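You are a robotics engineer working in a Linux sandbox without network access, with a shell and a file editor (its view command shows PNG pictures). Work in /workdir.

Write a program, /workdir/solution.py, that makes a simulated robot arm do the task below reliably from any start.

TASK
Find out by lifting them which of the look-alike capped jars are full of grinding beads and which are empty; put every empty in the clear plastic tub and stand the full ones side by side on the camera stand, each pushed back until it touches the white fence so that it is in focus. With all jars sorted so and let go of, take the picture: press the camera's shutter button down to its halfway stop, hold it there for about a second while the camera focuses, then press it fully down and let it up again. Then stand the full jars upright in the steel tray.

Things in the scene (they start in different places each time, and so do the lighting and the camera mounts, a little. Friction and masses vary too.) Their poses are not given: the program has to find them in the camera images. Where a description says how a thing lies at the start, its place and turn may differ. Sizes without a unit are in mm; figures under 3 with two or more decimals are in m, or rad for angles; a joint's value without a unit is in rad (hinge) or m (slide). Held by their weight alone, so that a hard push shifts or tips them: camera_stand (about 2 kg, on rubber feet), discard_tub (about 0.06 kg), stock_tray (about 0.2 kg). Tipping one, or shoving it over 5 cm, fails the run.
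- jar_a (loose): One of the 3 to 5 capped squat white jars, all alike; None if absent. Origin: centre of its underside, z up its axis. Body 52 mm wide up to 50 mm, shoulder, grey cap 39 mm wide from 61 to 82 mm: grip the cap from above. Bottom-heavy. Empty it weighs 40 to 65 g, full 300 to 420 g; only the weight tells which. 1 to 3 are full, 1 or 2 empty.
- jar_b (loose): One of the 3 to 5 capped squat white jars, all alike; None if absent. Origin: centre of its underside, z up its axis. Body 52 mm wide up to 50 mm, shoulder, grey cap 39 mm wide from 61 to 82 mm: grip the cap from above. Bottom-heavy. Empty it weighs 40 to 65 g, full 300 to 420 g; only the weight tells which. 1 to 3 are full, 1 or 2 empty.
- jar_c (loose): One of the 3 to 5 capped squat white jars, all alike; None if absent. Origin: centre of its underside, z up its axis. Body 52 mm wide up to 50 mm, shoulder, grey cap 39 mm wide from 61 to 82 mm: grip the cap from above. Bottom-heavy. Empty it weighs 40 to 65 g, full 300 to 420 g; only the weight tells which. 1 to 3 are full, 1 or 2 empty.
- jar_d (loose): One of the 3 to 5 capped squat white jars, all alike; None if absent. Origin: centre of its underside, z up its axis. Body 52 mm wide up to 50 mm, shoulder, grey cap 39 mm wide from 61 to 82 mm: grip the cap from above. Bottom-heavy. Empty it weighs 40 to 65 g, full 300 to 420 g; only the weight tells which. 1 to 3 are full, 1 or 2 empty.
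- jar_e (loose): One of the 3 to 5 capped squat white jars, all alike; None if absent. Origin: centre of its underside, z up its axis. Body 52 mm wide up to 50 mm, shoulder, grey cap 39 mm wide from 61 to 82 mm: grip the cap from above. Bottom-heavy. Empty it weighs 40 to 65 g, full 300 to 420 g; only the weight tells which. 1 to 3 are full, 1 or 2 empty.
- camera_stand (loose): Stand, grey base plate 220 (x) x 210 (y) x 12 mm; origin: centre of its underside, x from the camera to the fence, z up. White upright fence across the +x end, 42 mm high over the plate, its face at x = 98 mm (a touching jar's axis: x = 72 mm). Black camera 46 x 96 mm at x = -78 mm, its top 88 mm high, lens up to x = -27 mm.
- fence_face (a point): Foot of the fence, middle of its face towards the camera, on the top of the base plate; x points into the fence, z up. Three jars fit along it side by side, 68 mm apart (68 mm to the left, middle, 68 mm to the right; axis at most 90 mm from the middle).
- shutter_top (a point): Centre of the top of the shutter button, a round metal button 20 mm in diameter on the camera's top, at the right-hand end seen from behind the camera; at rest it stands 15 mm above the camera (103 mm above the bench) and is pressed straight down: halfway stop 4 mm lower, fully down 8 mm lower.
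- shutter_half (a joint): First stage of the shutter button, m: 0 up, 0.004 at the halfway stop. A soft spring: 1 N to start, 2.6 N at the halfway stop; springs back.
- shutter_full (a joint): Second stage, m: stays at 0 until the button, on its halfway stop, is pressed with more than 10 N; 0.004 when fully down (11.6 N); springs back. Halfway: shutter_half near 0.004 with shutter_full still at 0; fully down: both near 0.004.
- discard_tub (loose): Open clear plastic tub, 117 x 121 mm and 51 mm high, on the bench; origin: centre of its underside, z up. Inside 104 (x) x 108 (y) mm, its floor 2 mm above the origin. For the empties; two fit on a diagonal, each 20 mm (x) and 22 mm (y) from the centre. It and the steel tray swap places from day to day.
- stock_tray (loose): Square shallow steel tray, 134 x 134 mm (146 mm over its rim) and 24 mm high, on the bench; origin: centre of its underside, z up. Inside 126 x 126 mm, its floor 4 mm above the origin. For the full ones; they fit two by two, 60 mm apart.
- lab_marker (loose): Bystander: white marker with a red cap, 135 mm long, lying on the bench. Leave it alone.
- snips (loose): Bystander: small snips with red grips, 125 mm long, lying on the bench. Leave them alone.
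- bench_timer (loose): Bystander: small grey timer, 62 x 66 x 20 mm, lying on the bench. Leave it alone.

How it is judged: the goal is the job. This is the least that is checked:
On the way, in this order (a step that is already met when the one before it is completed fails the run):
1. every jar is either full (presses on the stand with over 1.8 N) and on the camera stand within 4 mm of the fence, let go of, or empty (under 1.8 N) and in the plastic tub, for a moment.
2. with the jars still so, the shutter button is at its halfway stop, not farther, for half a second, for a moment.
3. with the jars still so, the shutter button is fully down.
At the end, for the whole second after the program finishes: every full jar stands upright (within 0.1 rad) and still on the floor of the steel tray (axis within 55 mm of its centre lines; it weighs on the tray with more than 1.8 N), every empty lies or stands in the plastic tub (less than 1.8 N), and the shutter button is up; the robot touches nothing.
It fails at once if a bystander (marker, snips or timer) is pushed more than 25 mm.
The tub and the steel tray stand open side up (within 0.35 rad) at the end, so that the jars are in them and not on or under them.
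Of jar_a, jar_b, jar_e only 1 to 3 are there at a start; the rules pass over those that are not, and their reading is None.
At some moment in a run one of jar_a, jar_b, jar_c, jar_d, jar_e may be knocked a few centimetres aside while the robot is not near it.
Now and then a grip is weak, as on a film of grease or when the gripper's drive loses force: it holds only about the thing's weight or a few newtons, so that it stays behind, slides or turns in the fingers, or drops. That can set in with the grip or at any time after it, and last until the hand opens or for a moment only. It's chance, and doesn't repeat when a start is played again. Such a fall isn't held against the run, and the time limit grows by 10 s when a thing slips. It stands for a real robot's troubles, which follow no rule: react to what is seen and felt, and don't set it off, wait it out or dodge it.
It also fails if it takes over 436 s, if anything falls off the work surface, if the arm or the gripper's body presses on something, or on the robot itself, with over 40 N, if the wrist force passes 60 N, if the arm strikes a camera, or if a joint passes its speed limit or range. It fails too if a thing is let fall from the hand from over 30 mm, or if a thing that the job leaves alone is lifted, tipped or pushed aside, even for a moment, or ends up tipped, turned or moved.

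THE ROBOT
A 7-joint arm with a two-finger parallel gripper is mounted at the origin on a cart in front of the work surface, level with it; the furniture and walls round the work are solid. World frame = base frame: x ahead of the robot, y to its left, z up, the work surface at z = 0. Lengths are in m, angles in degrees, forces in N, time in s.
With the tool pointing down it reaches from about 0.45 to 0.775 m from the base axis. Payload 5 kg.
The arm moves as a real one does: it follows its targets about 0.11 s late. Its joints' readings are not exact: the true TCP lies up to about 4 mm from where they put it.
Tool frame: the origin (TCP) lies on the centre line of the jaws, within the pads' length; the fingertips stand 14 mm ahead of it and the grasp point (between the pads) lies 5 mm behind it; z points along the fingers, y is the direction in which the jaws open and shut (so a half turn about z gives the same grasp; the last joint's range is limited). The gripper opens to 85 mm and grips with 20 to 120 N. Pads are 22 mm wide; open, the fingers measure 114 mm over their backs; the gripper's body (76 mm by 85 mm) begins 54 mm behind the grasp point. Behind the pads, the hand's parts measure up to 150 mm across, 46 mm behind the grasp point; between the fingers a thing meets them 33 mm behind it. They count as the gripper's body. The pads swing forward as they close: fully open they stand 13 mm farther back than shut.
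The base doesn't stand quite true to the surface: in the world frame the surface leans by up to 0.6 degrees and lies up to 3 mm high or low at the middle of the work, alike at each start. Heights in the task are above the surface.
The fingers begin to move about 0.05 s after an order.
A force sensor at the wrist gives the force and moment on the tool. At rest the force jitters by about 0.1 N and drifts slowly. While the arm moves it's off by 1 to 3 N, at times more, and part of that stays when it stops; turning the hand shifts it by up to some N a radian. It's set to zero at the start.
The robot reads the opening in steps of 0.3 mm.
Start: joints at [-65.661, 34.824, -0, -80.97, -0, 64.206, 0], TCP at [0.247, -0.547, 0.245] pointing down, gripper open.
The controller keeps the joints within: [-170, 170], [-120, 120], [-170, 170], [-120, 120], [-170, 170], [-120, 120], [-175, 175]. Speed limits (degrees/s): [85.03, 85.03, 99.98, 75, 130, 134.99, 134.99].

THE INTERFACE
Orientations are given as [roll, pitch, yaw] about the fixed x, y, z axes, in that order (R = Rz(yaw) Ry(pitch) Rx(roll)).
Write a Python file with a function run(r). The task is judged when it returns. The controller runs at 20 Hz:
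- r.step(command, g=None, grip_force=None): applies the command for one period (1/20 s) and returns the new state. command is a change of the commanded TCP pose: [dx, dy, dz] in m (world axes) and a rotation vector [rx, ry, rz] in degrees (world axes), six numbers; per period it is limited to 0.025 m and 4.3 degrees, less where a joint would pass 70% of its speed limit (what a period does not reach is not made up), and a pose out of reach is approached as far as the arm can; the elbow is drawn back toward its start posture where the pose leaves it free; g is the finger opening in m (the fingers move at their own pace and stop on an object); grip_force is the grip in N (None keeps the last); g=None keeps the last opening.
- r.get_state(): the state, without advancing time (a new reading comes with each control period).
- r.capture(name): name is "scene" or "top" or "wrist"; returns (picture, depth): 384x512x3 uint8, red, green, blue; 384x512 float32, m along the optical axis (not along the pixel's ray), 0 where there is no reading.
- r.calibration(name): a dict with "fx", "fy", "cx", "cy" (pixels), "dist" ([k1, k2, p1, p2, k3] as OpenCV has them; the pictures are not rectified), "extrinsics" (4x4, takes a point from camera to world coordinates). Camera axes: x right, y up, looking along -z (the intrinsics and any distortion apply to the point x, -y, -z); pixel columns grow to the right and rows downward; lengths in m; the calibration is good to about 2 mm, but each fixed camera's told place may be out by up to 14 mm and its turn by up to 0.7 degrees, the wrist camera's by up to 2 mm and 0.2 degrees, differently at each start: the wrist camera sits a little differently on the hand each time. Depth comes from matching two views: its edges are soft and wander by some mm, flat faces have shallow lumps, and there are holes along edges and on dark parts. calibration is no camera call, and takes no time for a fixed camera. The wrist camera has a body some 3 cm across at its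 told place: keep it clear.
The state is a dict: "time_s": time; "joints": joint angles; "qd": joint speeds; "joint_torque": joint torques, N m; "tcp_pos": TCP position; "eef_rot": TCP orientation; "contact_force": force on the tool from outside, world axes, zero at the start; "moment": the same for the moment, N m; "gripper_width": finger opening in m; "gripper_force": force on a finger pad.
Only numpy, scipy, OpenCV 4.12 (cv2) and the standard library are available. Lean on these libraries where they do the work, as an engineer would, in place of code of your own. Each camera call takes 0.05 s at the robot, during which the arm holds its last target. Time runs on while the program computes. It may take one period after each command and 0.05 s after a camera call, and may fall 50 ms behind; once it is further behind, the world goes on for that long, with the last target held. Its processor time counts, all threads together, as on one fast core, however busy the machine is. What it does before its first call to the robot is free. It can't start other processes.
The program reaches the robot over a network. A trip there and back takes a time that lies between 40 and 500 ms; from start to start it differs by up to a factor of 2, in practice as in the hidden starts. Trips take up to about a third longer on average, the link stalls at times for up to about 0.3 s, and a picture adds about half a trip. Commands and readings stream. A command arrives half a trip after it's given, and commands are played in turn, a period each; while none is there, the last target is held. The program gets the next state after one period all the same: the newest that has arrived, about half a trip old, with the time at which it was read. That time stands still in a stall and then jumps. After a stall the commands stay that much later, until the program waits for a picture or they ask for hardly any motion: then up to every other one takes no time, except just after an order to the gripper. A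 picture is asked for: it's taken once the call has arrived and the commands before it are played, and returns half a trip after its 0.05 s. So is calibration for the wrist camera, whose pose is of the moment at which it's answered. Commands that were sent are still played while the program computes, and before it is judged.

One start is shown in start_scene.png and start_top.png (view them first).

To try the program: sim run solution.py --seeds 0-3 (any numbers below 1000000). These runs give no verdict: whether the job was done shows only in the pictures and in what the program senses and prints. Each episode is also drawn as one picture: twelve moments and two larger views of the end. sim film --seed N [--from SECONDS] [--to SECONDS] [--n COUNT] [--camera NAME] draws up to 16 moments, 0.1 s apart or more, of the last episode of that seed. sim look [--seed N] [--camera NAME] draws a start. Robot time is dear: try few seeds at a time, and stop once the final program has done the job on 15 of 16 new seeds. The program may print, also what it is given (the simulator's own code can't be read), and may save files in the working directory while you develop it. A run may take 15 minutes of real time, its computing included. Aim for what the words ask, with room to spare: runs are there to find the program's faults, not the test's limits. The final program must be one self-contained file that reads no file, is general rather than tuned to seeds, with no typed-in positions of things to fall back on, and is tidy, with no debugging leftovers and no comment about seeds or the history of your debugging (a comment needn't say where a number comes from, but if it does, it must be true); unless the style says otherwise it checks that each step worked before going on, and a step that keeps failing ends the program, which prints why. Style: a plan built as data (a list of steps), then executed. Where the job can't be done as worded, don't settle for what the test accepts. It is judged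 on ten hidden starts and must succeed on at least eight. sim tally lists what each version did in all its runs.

View /workdir/start_scene.png

View /workdir/start_top.png

```bash
cd /workdir; ls -la; sim --help; sim run --help; sim look --help; sim film --help; nproc; python3 -c "import cv2,scipy,numpy,sys;print(cv2.__version__,scipy.__version__,numpy.__version__,sys.version)"
```

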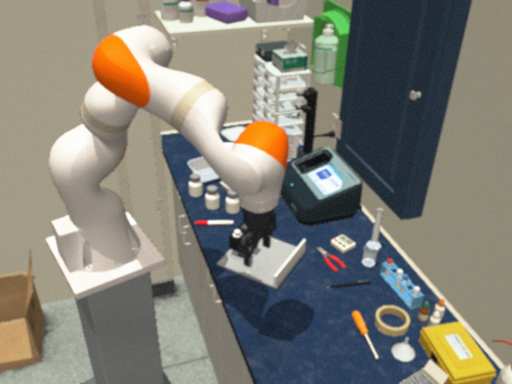

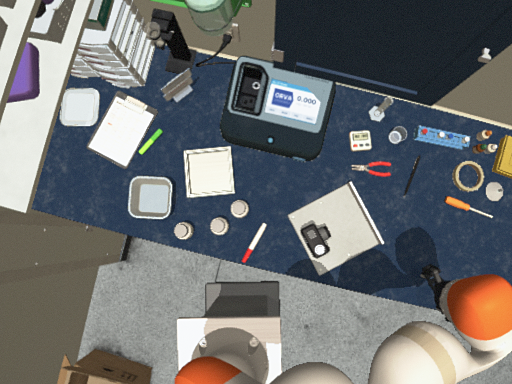

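```text
total 680
drwxr-xr-x  3 agent agent   4096 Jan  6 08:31 .
drwxr-xr-x 23 root  root    4096 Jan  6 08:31 ..
drwxr-xr-x  2 agent agent   4096 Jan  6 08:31 pics
-rw-r--r--  1 agent agent 327418 Jan  1  1970 start_scene.png
-rw-r--r--  1 agent agent 354115 Jan  1  1970 start_top.png
usage: sim [-h] {run,look,film,tally} ...

positional arguments:
  {run,look,film,tally}

options:
  -h, --help            show this help message and exit
usage: sim run [-h] [--seeds SEEDS] [--film] program

positional arguments:
  program

options:
  -h, --help     show this help message and exit
  --seeds SEEDS
  --film
usage: sim look [-h] [--seed SEED] [--camera CAMERA]

options:
  -h, --help       show this help message and exit
  --seed SEED
  --camera CAMERA
usage: sim film [-h] [--seed SEED] [--from START] [--to STOP] [--n N]
                [--camera CAMERA]

options:
  -h, --help       show this help message and exit
  --seed SEED
  --from START
  --to STOP
  --n N
  --camera CAMERA
4
4.12.0 1.16.1 2.3.5 3.13.15 (main, Aug  5 2026, 12:25:43) [GCC 15.3.0]
```

```bash
cd /workdir; for s in 0 1 2 3 4 5; do sim look --seed $s --camera top; done; sim look --seed 0 --camera wrist; sim look --seed 0; ls pics; sim tally
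```

```text
picture: /workdir/pics/look_1.png
picture: /workdir/pics/look_2.png
picture: /workdir/pics/look_3.png
picture: /workdir/pics/look_4.png
picture: /workdir/pics/look_5.png
picture: /workdir/pics/look_6.png
picture: /workdir/pics/look_7.png
picture: /workdir/pics/look_8.png
look_1.png
look_2.png
look_3.png
look_4.png
look_5.png
look_6.png
look_7.png
look_8.png
no runs yet
```

```bash
cd /workdir; python3 -c "
import cv2,numpy as np
im=[cv2.imread(f'pics/look_{i}.png') for i in range(1,9)]
print([i.shape for i in im])
im=[cv2.resize(i,(640,480)) for i in im]
cv2.imwrite('m.png',np.vstack([np.hstack(im[:3]),np.hstack(im[3:6]),np.hstack(im[6:8]+[im[0]*0])]))"
```

View /workdir/m.png

```text
[(384, 512, 3), (384, 512, 3), (384, 512, 3), (384, 512, 3), (384, 512, 3), (384, 512, 3), (384, 512, 3), (384, 512, 3)]
```

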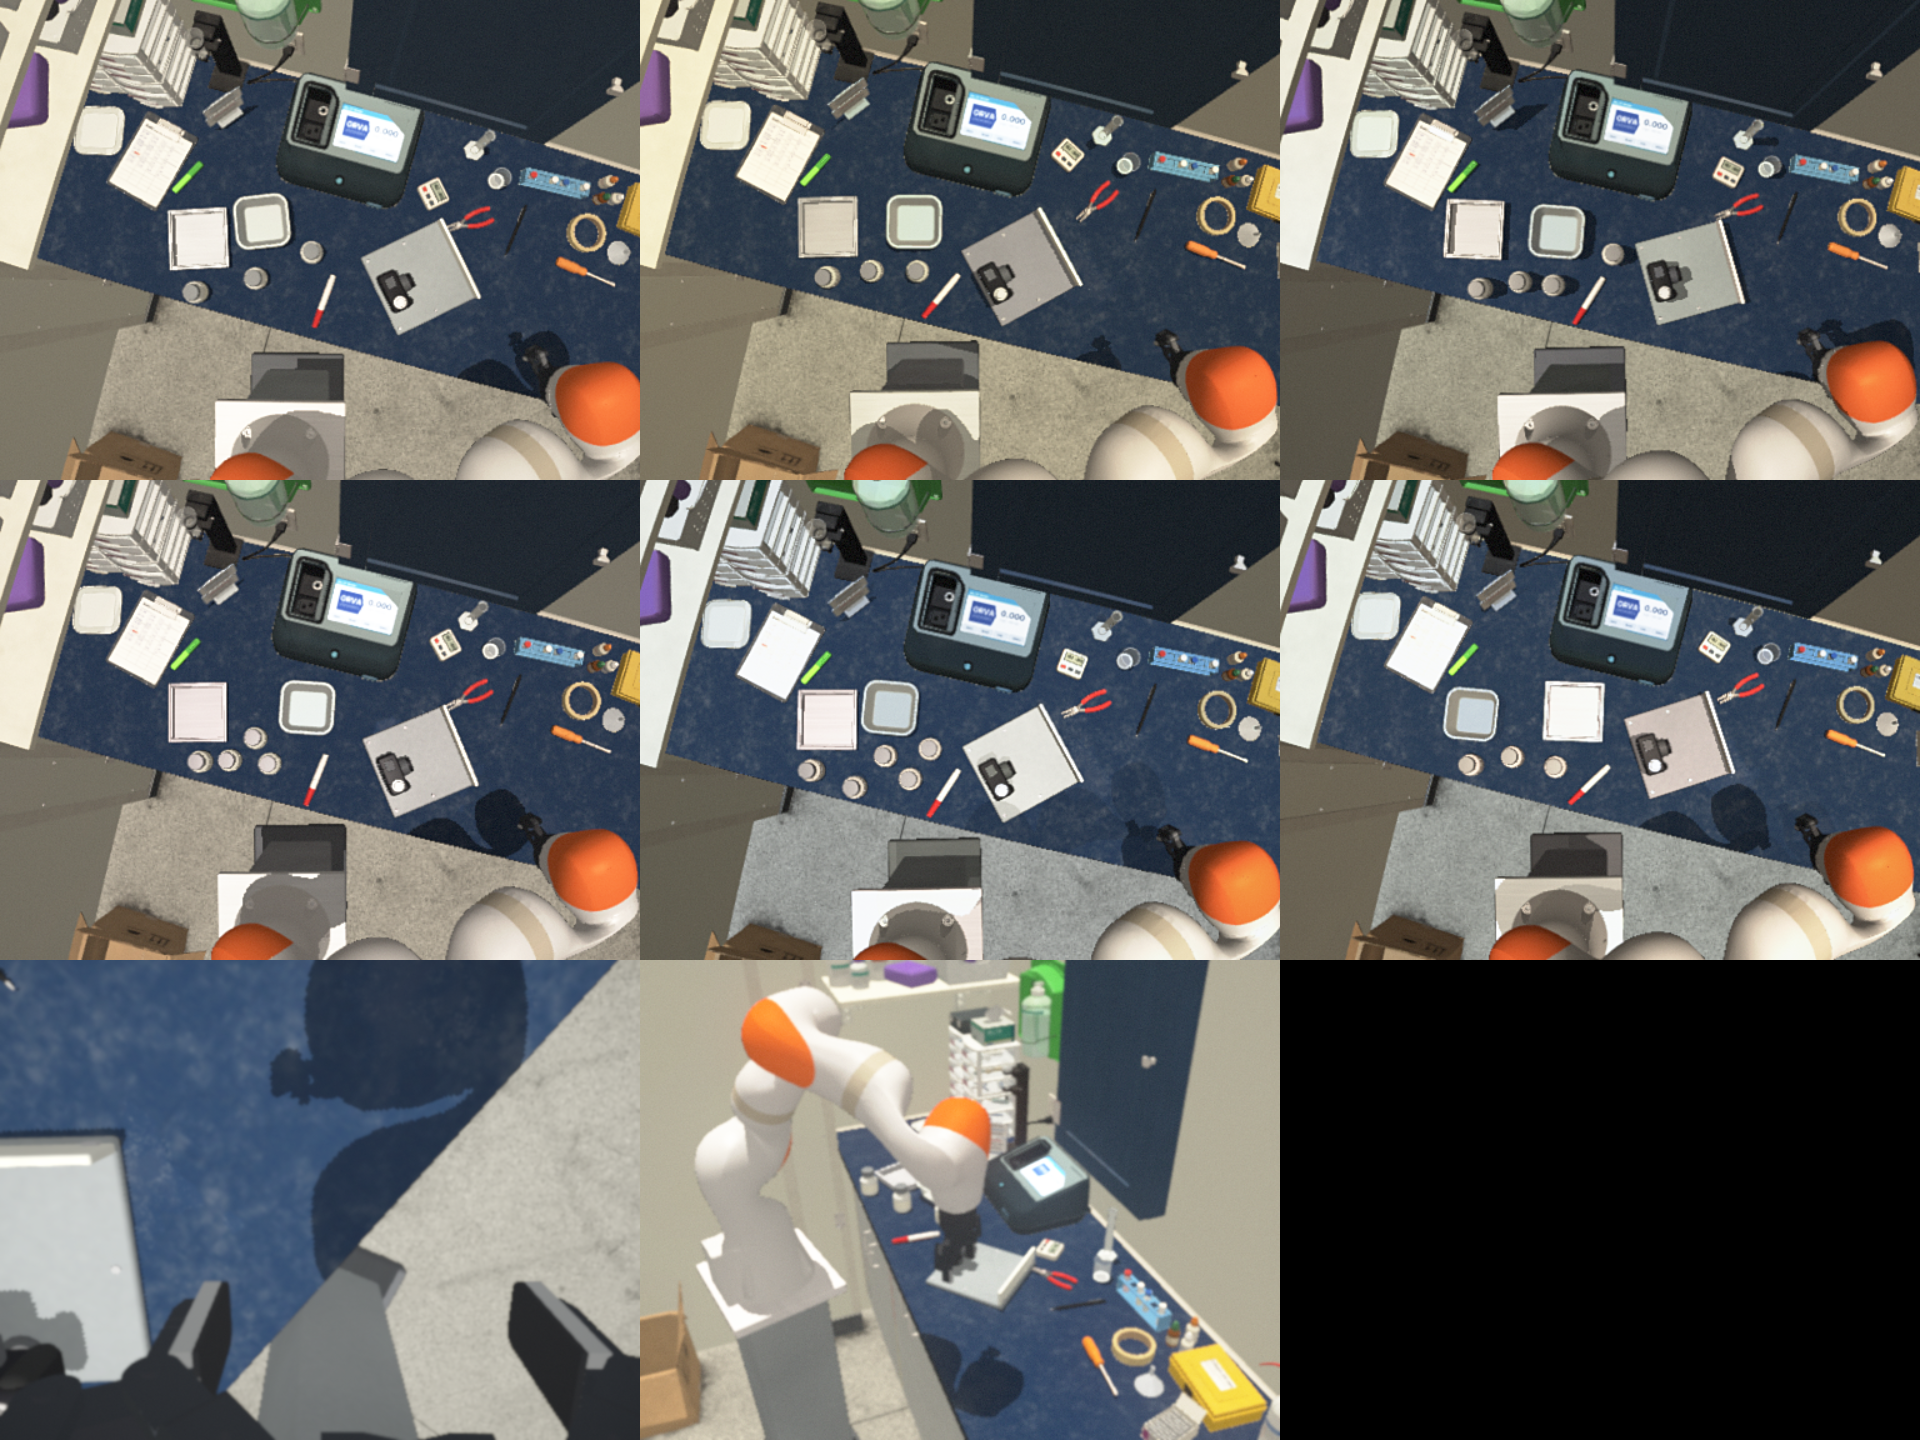

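```bash
cd /workdir; mkdir -p d; cat > probe0.py <<'E'
import numpy as np, pickle, time, os
def run(r):
    s=r.get_state(); print(s)
    out={'state':s}
    for n in ('top','scene','wrist'):
        out[n]=(r.capture(n),r.calibration(n)); print(n,out[n][1], r.get_state()['time_s'])
    k=0
    while os.path.exists(f'/workdir/d/p0_{k}.pkl'):k+=1
    pickle.dump(out,open(f'/workdir/d/p0_{k}.pkl','wb')); print('saved',k)
E
time sim run probe0.py --seeds 0-0; ls d
```

```text
seed 0: ran (3.37 s)
  peaks (forces smoothed over 0.04 s; joint_speed as a share of its limit): {'wrist_N': 0.02, 'joint_speed': 0.0}
  printed:
    {'time_s': 0.0, 'joints': array([-6.56626859e+01,  3.48234250e+01,  3.28940422e-03, -8.09697187e+01,
           -7.32536820e-07,  6.42011842e+01,  3.24781136e-03]), 'qd': array([-0.05481295, -0.0274848 , -0.03784291,  0.01199032,  0.0185025 ,
            0.12094706,  0.0023172 ]), 'joint_torque': array([-2.22055754e-01, -5.81258670e+01, -5.07806595e-01,  2.39823875e+01,
           -6.49810256e-01, -1.15106825e-02,  2.87797047e-02]), 'tcp_pos': array([ 0.247301  , -0.54668359,  0.2453353 ]), 'eef_rot': array([-1.79998122e+02, -5.67200553e-03, -6.56632333e+01]), 'contact_force': array([0., 0., 0.]), 'moment': array([-0.00136607, -0.00088362, -0.00205479]), 'gripper_force': 0.0, 'gripper_width': 0.08552599999999999}
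    top {'fx': 454.4392998772792, 'fy': 454.4392998772792, 'cx': 263.0195510413048, 'cy': 187.74251200564228, 'dist': array([-0.14246421,  0.        ,  0.        ,  0.        ,  0.        ]), 'extrinsics': array([[-0.00301158,  0.99660998, -0.08221599,  0.4510083 ],
           [-0.99997283, -0.00355444, -0.00645728, -0.12649233],
           [-0.00672762,  0.08219431,  0.99659362,  1.40382157],
           [ 0.        ,  0.        ,  0.        ,  1.        ]])} 0.3917
    scene {'fx': 524.3416284851708, 'fy': 524.3416284851708, 'cx': 256.81506145969536, 'cy': 196.45487740736502, 'dist': array([-0.02234372,  0.        ,  0.        ,  0.        ,  0.        ]), 'extrinsics': array([[ 0.81474599,  0.33772067, -0.47131063, -0.34551229],
           [-0.57858439,  0.42055028, -0.69884015, -1.44764352],
           [-0.03780294,  0.84207019,  0.53804156,  1.09843174],
           [ 0.        ,  0.        ,  0.        ,  1.        ]])} 0.9833
    wrist {'fx': 376.9706321959846, 'fy': 376.9706321959846, 'cx': 254.9628866356014, 'cy': 186.79699941121171, 'dist': array([0.04176658, 0.        , 0.        , 0.        , 0.        ]), 'extrinsics': array([[-9.11257713e-01,  3.93297217e-01,  1.22174792e-01,
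             2.92118499e-01],
           [-4.11835393e-01, -8.70950444e-01, -2.68024128e-01,
            -6.10499994e-01],
           [ 9.95045733e-04, -2.94554958e-01,  9.55634023e-01,
             3.73326055e-01],
           [ 0.00000000e+00,  0.00000000e+00,  0.00000000e+00,
             1.00000000e+00]])} 1.9
    saved 0
1 run
p0_0.pkl

real	0m7.180s
user	0m0.035s
sys	0m0.008s
```

```bash
cd /workdir; cat > util.py <<'E'
import numpy as np, cv2, pickle
def cloud(depth,cal):
    h,w=depth.shape
    u,v=np.meshgrid(np.arange(w),np.arange(h))
    K=np.array([[cal['fx'],0,cal['cx']],[0,cal['fy'],cal['cy']],[0,0,1]])
    n=cv2.undistortPoints(np.stack([u,v],-1).reshape(-1,1,2).astype(np.float32),K,cal['dist']).reshape(h,w,2)
    p=np.stack([n[...,0]*depth,-n[...,1]*depth,-depth],-1)
    T=cal['extrinsics']; P=p@T[:3,:3].T+T[:3,3]; P[depth<=0]=np.nan
    return P
def zvis(P,lo=-.01,hi=.11):
    z=P[...,2]; c=cv2.applyColorMap((np.clip((np.nan_to_num(z)-lo)/(hi-lo),0,1)*255).astype(np.uint8),cv2.COLORMAP_TURBO); c[np.isnan(z)]=0; return c
E
python3 -c "
from util import *
d=pickle.load(open('d/p0_0.pkl','rb'))
rows=[]
for n in ('top','scene','wrist'):
    (im,de),cal=d[n]; P=cloud(de,cal)
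    if n=='top':
        cv2.imwrite('t.png',np.vstack([cv2.resize(x[130:290,110:410],None,fx=5,fy=5,interpolation=0) for x in (im[...,::-1],zvis(P))]))
        for u,v in [(158,190),(210,176),(157,233),(205,222),(249,201),(320,241),(370,205),(280,120),(280,160),(400,300),(40,200),(280,90),(350,60),(386,112),(180,40),(120,40)]: print(u,v,P[v,u].round(3))
    rows.append(np.hstack([im[...,::-1],zvis(P,-.01,.11 if n!='scene' else .5)]))
cv2.imwrite('m.png',np.vstack(rows))
from scipy.spatial.transform import Rotation as R
s=d['state'];Rt=R.from_euler('xyz',s['eef_rot'],degrees=True).as_matrix();T=d['wrist'][1]['extrinsics']
print(Rt.T@(T[:3,3]-s['tcp_pos']),Rt.T@T[:3,:3])
"
```

View /workdir/m.png

View /workdir/t.png

```text
158 190 [0.56  0.209 0.01 ]
210 176 [0.603 0.047 0.009]
157 233 [0.428 0.191 0.088]
205 222 [0.46  0.05  0.095]
249 201 [ 0.521 -0.077  0.086]
320 241 [ 0.406 -0.279  0.115]
370 205 [ 0.51  -0.442  0.036]
280 120 [ 0.755 -0.168  0.11 ]
280 160 [ 0.646 -0.169  0.052]
400 300 [ 0.217 -0.54   0.004]
40 200 [0.529 0.595 0.012]
280 90 [ 0.836 -0.168  0.14 ]
350 60 [ 0.828 -0.321  0.403]
386 112 [ 0.775 -0.475  0.126]
180 40 [0.97  0.114 0.189]
120 40 [0.935 0.256 0.284]
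[ 0.07662754 -0.01454048 -0.1279827 ] [[-2.89108792e-04  9.55605208e-01  2.94649968e-01]
 [ 9.99999430e-01  5.79130585e-04 -8.97035821e-04]
 [-1.02785291e-03  2.94649541e-01 -9.55604830e-01]]
```

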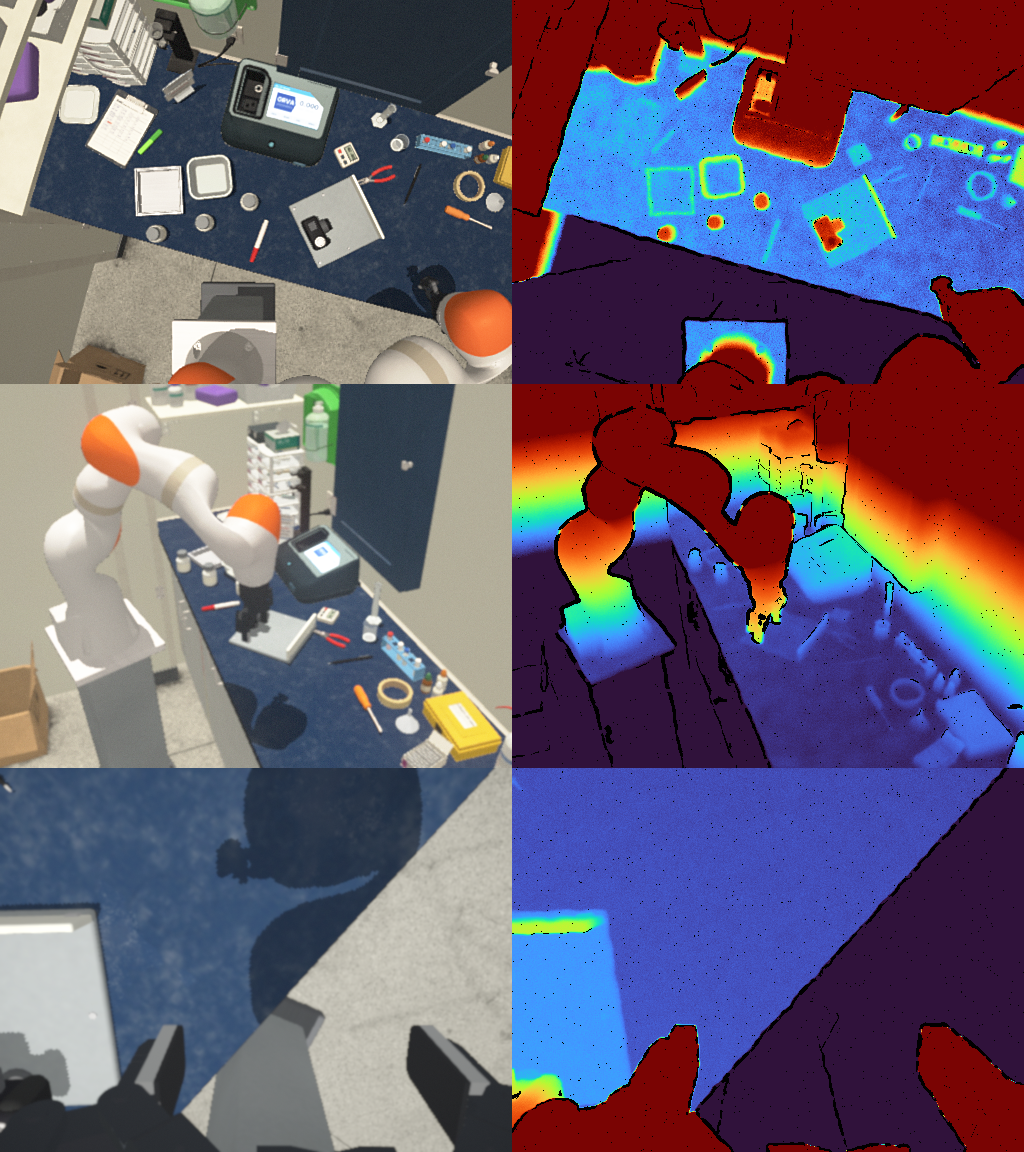

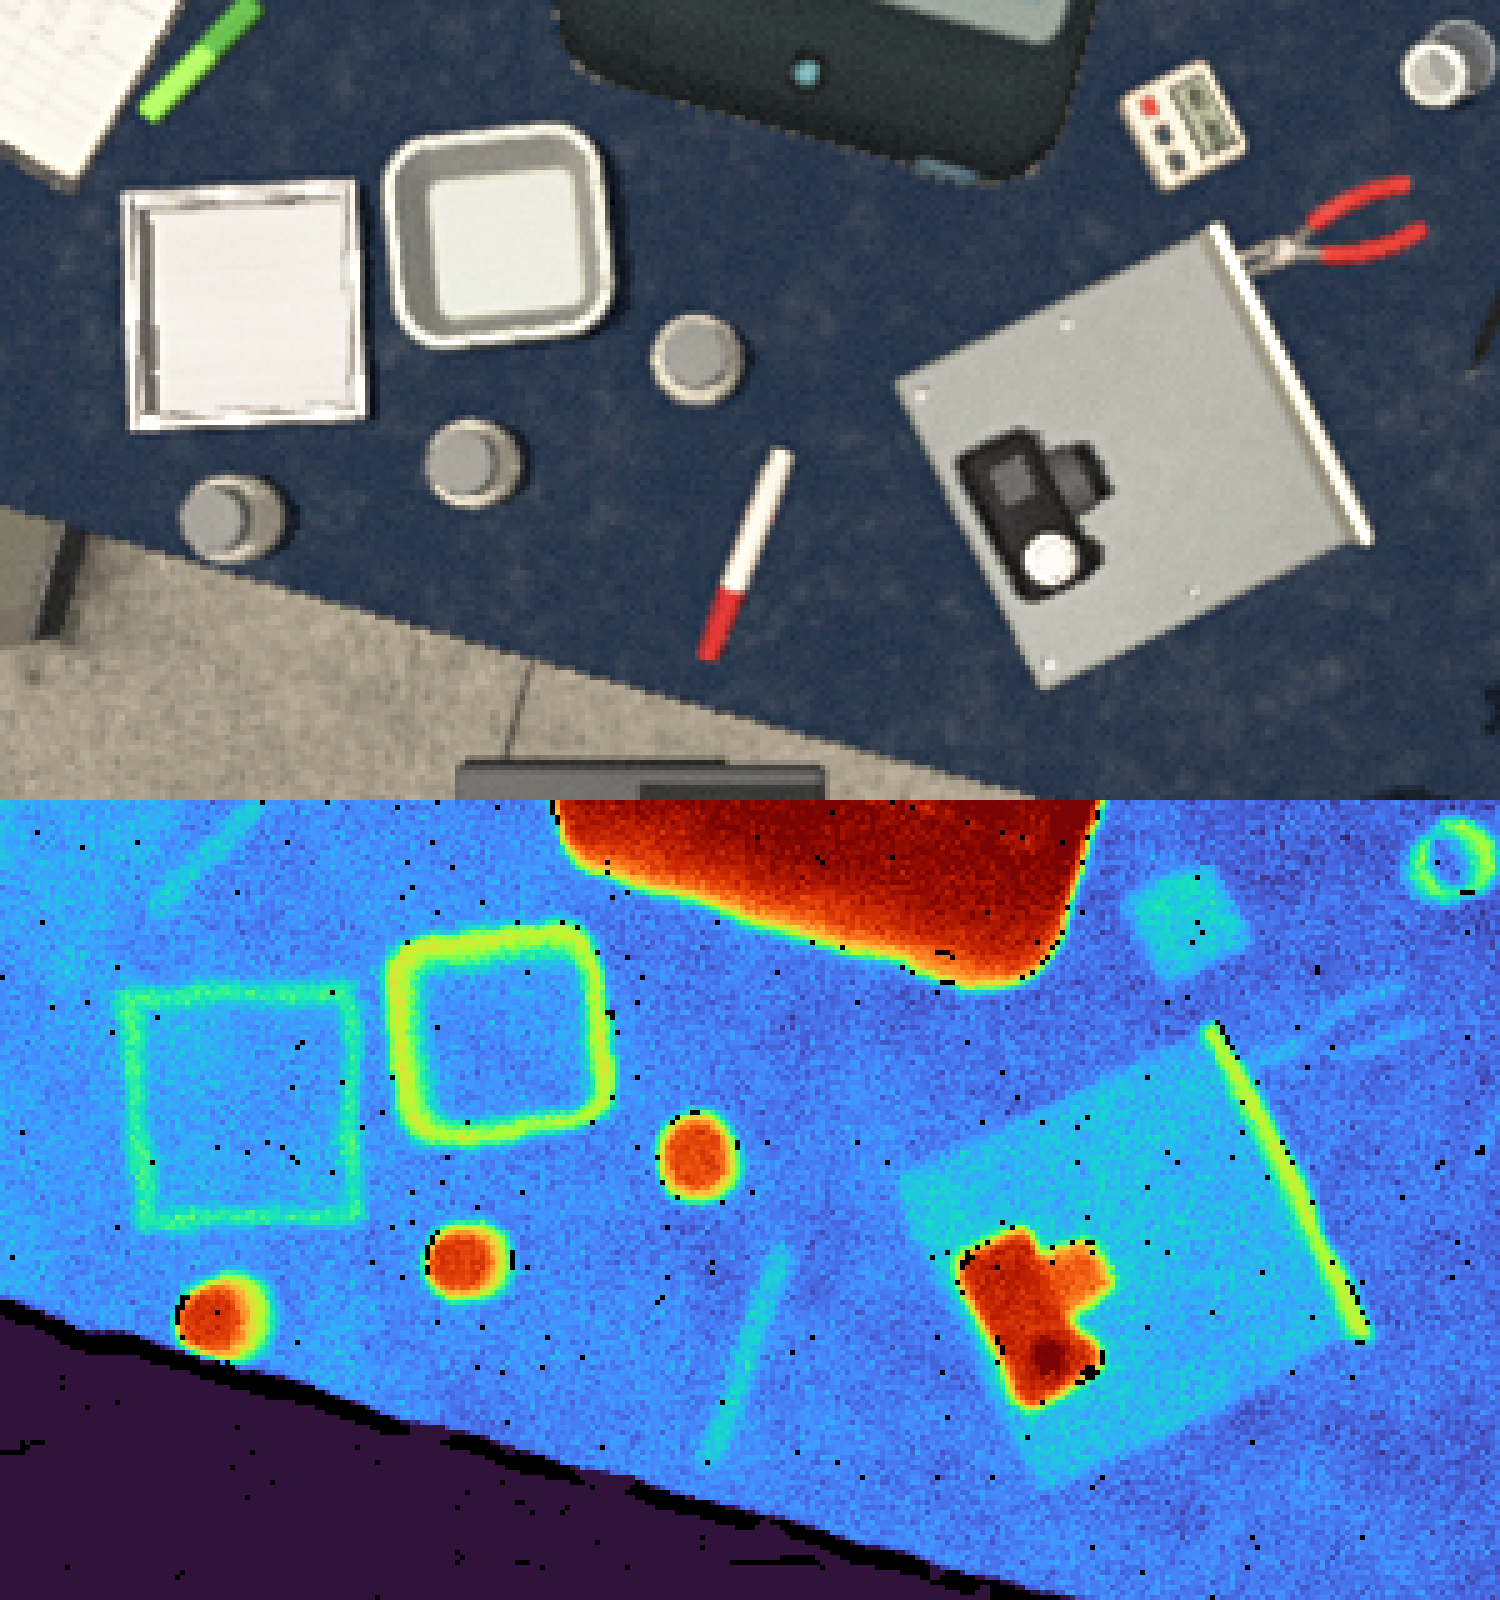

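```bash
cd /workdir; cat > probe1.py <<'E'
import numpy as np, pickle, cv2
from scipy.spatial.transform import Rotation as R
def cloud(depth,cal):
    h,w=depth.shape
    u,v=np.meshgrid(np.arange(w),np.arange(h))
    K=np.array([[cal['fx'],0,cal['cx']],[0,cal['fy'],cal['cy']],[0,0,1]])
    n=cv2.undistortPoints(np.stack([u,v],-1).reshape(-1,1,2).astype(np.float32),K,cal['dist']).reshape(h,w,2)
    p=np.stack([n[...,0]*depth,-n[...,1]*depth,-depth],-1)
    T=cal['extrinsics']; P=p@T[:3,:3].T+T[:3,3]; P[depth<=0]=np.nan
    return P
def run(r):
    s=r.get_state(); pos=s['tcp_pos'].copy(); yaw=[s['eef_rot'][2]]; log=[]; caps={}; tag=['']
    def step(d=np.zeros(3),dy=0,**k):
        s=r.step([*d,0,0,dy],**k); pos[:]+=d; yaw[0]+=dy; log.append((tag[0],pos.copy(),yaw[0],s)); return s
    def wait(t,**k):
        for _ in range(int(t*20)): s=step(**k)
        return s
    def move(p,y=None,v=.2):
        d=np.array(p)-pos; dy=0 if y is None else y-yaw[0]
        n=int(max(np.linalg.norm(d)/v,abs(dy)/50,.3)*1.57*20)+1
        for f in np.diff((1-np.cos(np.linspace(0,np.pi,n+1)))/2): step(d*f,dy*f)
    def cap(n):
        wait(.3); c=r.capture('wrist'); cal=r.calibration('wrist'); caps[n]=(c,cal,step()); return cloud(c[1],cal).reshape(-1,3)
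    try:
        tag[0]='mv'
        move([.43,-.35,.26],-40); P=cap('stand')
        move([.43,-.29,.18],-35); P=cap('button')
        m=(np.hypot(P[:,0]-.406,P[:,1]+.279)<.04)&(P[:,2]<.125); zt=np.percentile(P[m,2],97); b=P[m&(P[:,2]>zt-.005)].mean(0); print('button',b)
        step(g=0); move([b[0],b[1],b[2]+.014+.005],v=.1); cap('overbutton'); tag[0]='press'; f0=wait(.5)['contact_force'][2]
        for i in range(45):
            step(np.array([0,0,-.0004])); s=wait(.45)
            if s['contact_force'][2]-f0>18: break
        tag[0]='mv'
        move([b[0],b[1],.2],v=.1); step(g=.085)
        move([.5,.08,.32],5); cap('wide')
        move([.58,.047,.2],0); cap('tub')
        move([.54,.209,.2],0); cap('tray')
        for k,j in enumerate([(.46,.05),(.521,-.077)]):
            tag[0]='mv'
            move([*j,.16],0); P=cap(f'jar{k}')
            m=(np.hypot(P[:,0]-j[0],P[:,1]-j[1])<.045)&(P[:,2]<.1); zt=np.percentile(P[m,2],95); c=P[m&(P[:,2]>zt-.005)].mean(0); print('cap',c)
            step(g=.065); move([c[0],c[1],.12],v=.1); tag[0]=f'hover{k}'; wait(1); tag[0]='mv'; move([c[0],c[1],c[2]-.007],v=.06); tag[0]=f'down{k}';wait(1); cap(f'open{k}')
            tag[0]=f'close{k}'; wait(1.5,g=0.0,grip_force=50); cap(f'closed{k}')
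            tag[0]=f'lift{k}'; move(pos+[0,0,.012],v=.03); tag[0]=f'up{k}';wait(1.2); cap(f'up{k}')
            tag[0]=f'lift{k}'; move(pos+[0,0,.02],v=.03); tag[0]=f'up2{k}';wait(1.2)
            tag[0]=f'lower{k}'; move(pos-[0,0,.029],v=.03); tag[0]=f'low{k}';f0=wait(1)['contact_force'][2]
            tag[0]=f'touch{k}'
            for i in range(12):
                step(np.array([0,0,-.0005])); s=wait(.45)
                if s['contact_force'][2]-f0>12: break
            tag[0]=f'open{k}'; wait(1,g=.065); move([c[0],c[1],.16],v=.1)
    finally:
        pickle.dump((log,caps),open('/workdir/d/p1.pkl','wb'))
E
time sim run probe1.py --seeds 0-0
```

```text
seed 0: ran (86.34 s)
  peaks (forces smoothed over 0.04 s; joint_speed as a share of its limit): {'wrist_N': 28.55, 'joint_speed': 0.33}
  printed:
    button [ 0.39708153 -0.28632392  0.10494482]
    cap [0.45365225 0.05507914 0.08636093]
    cap [ 0.51708003 -0.07946629  0.0855901 ]
seed 0 drawn, picture: /workdir/pics/film_2_0.png
1 run

real	2m3.466s
user	0m0.034s
sys	0m0.004s
```

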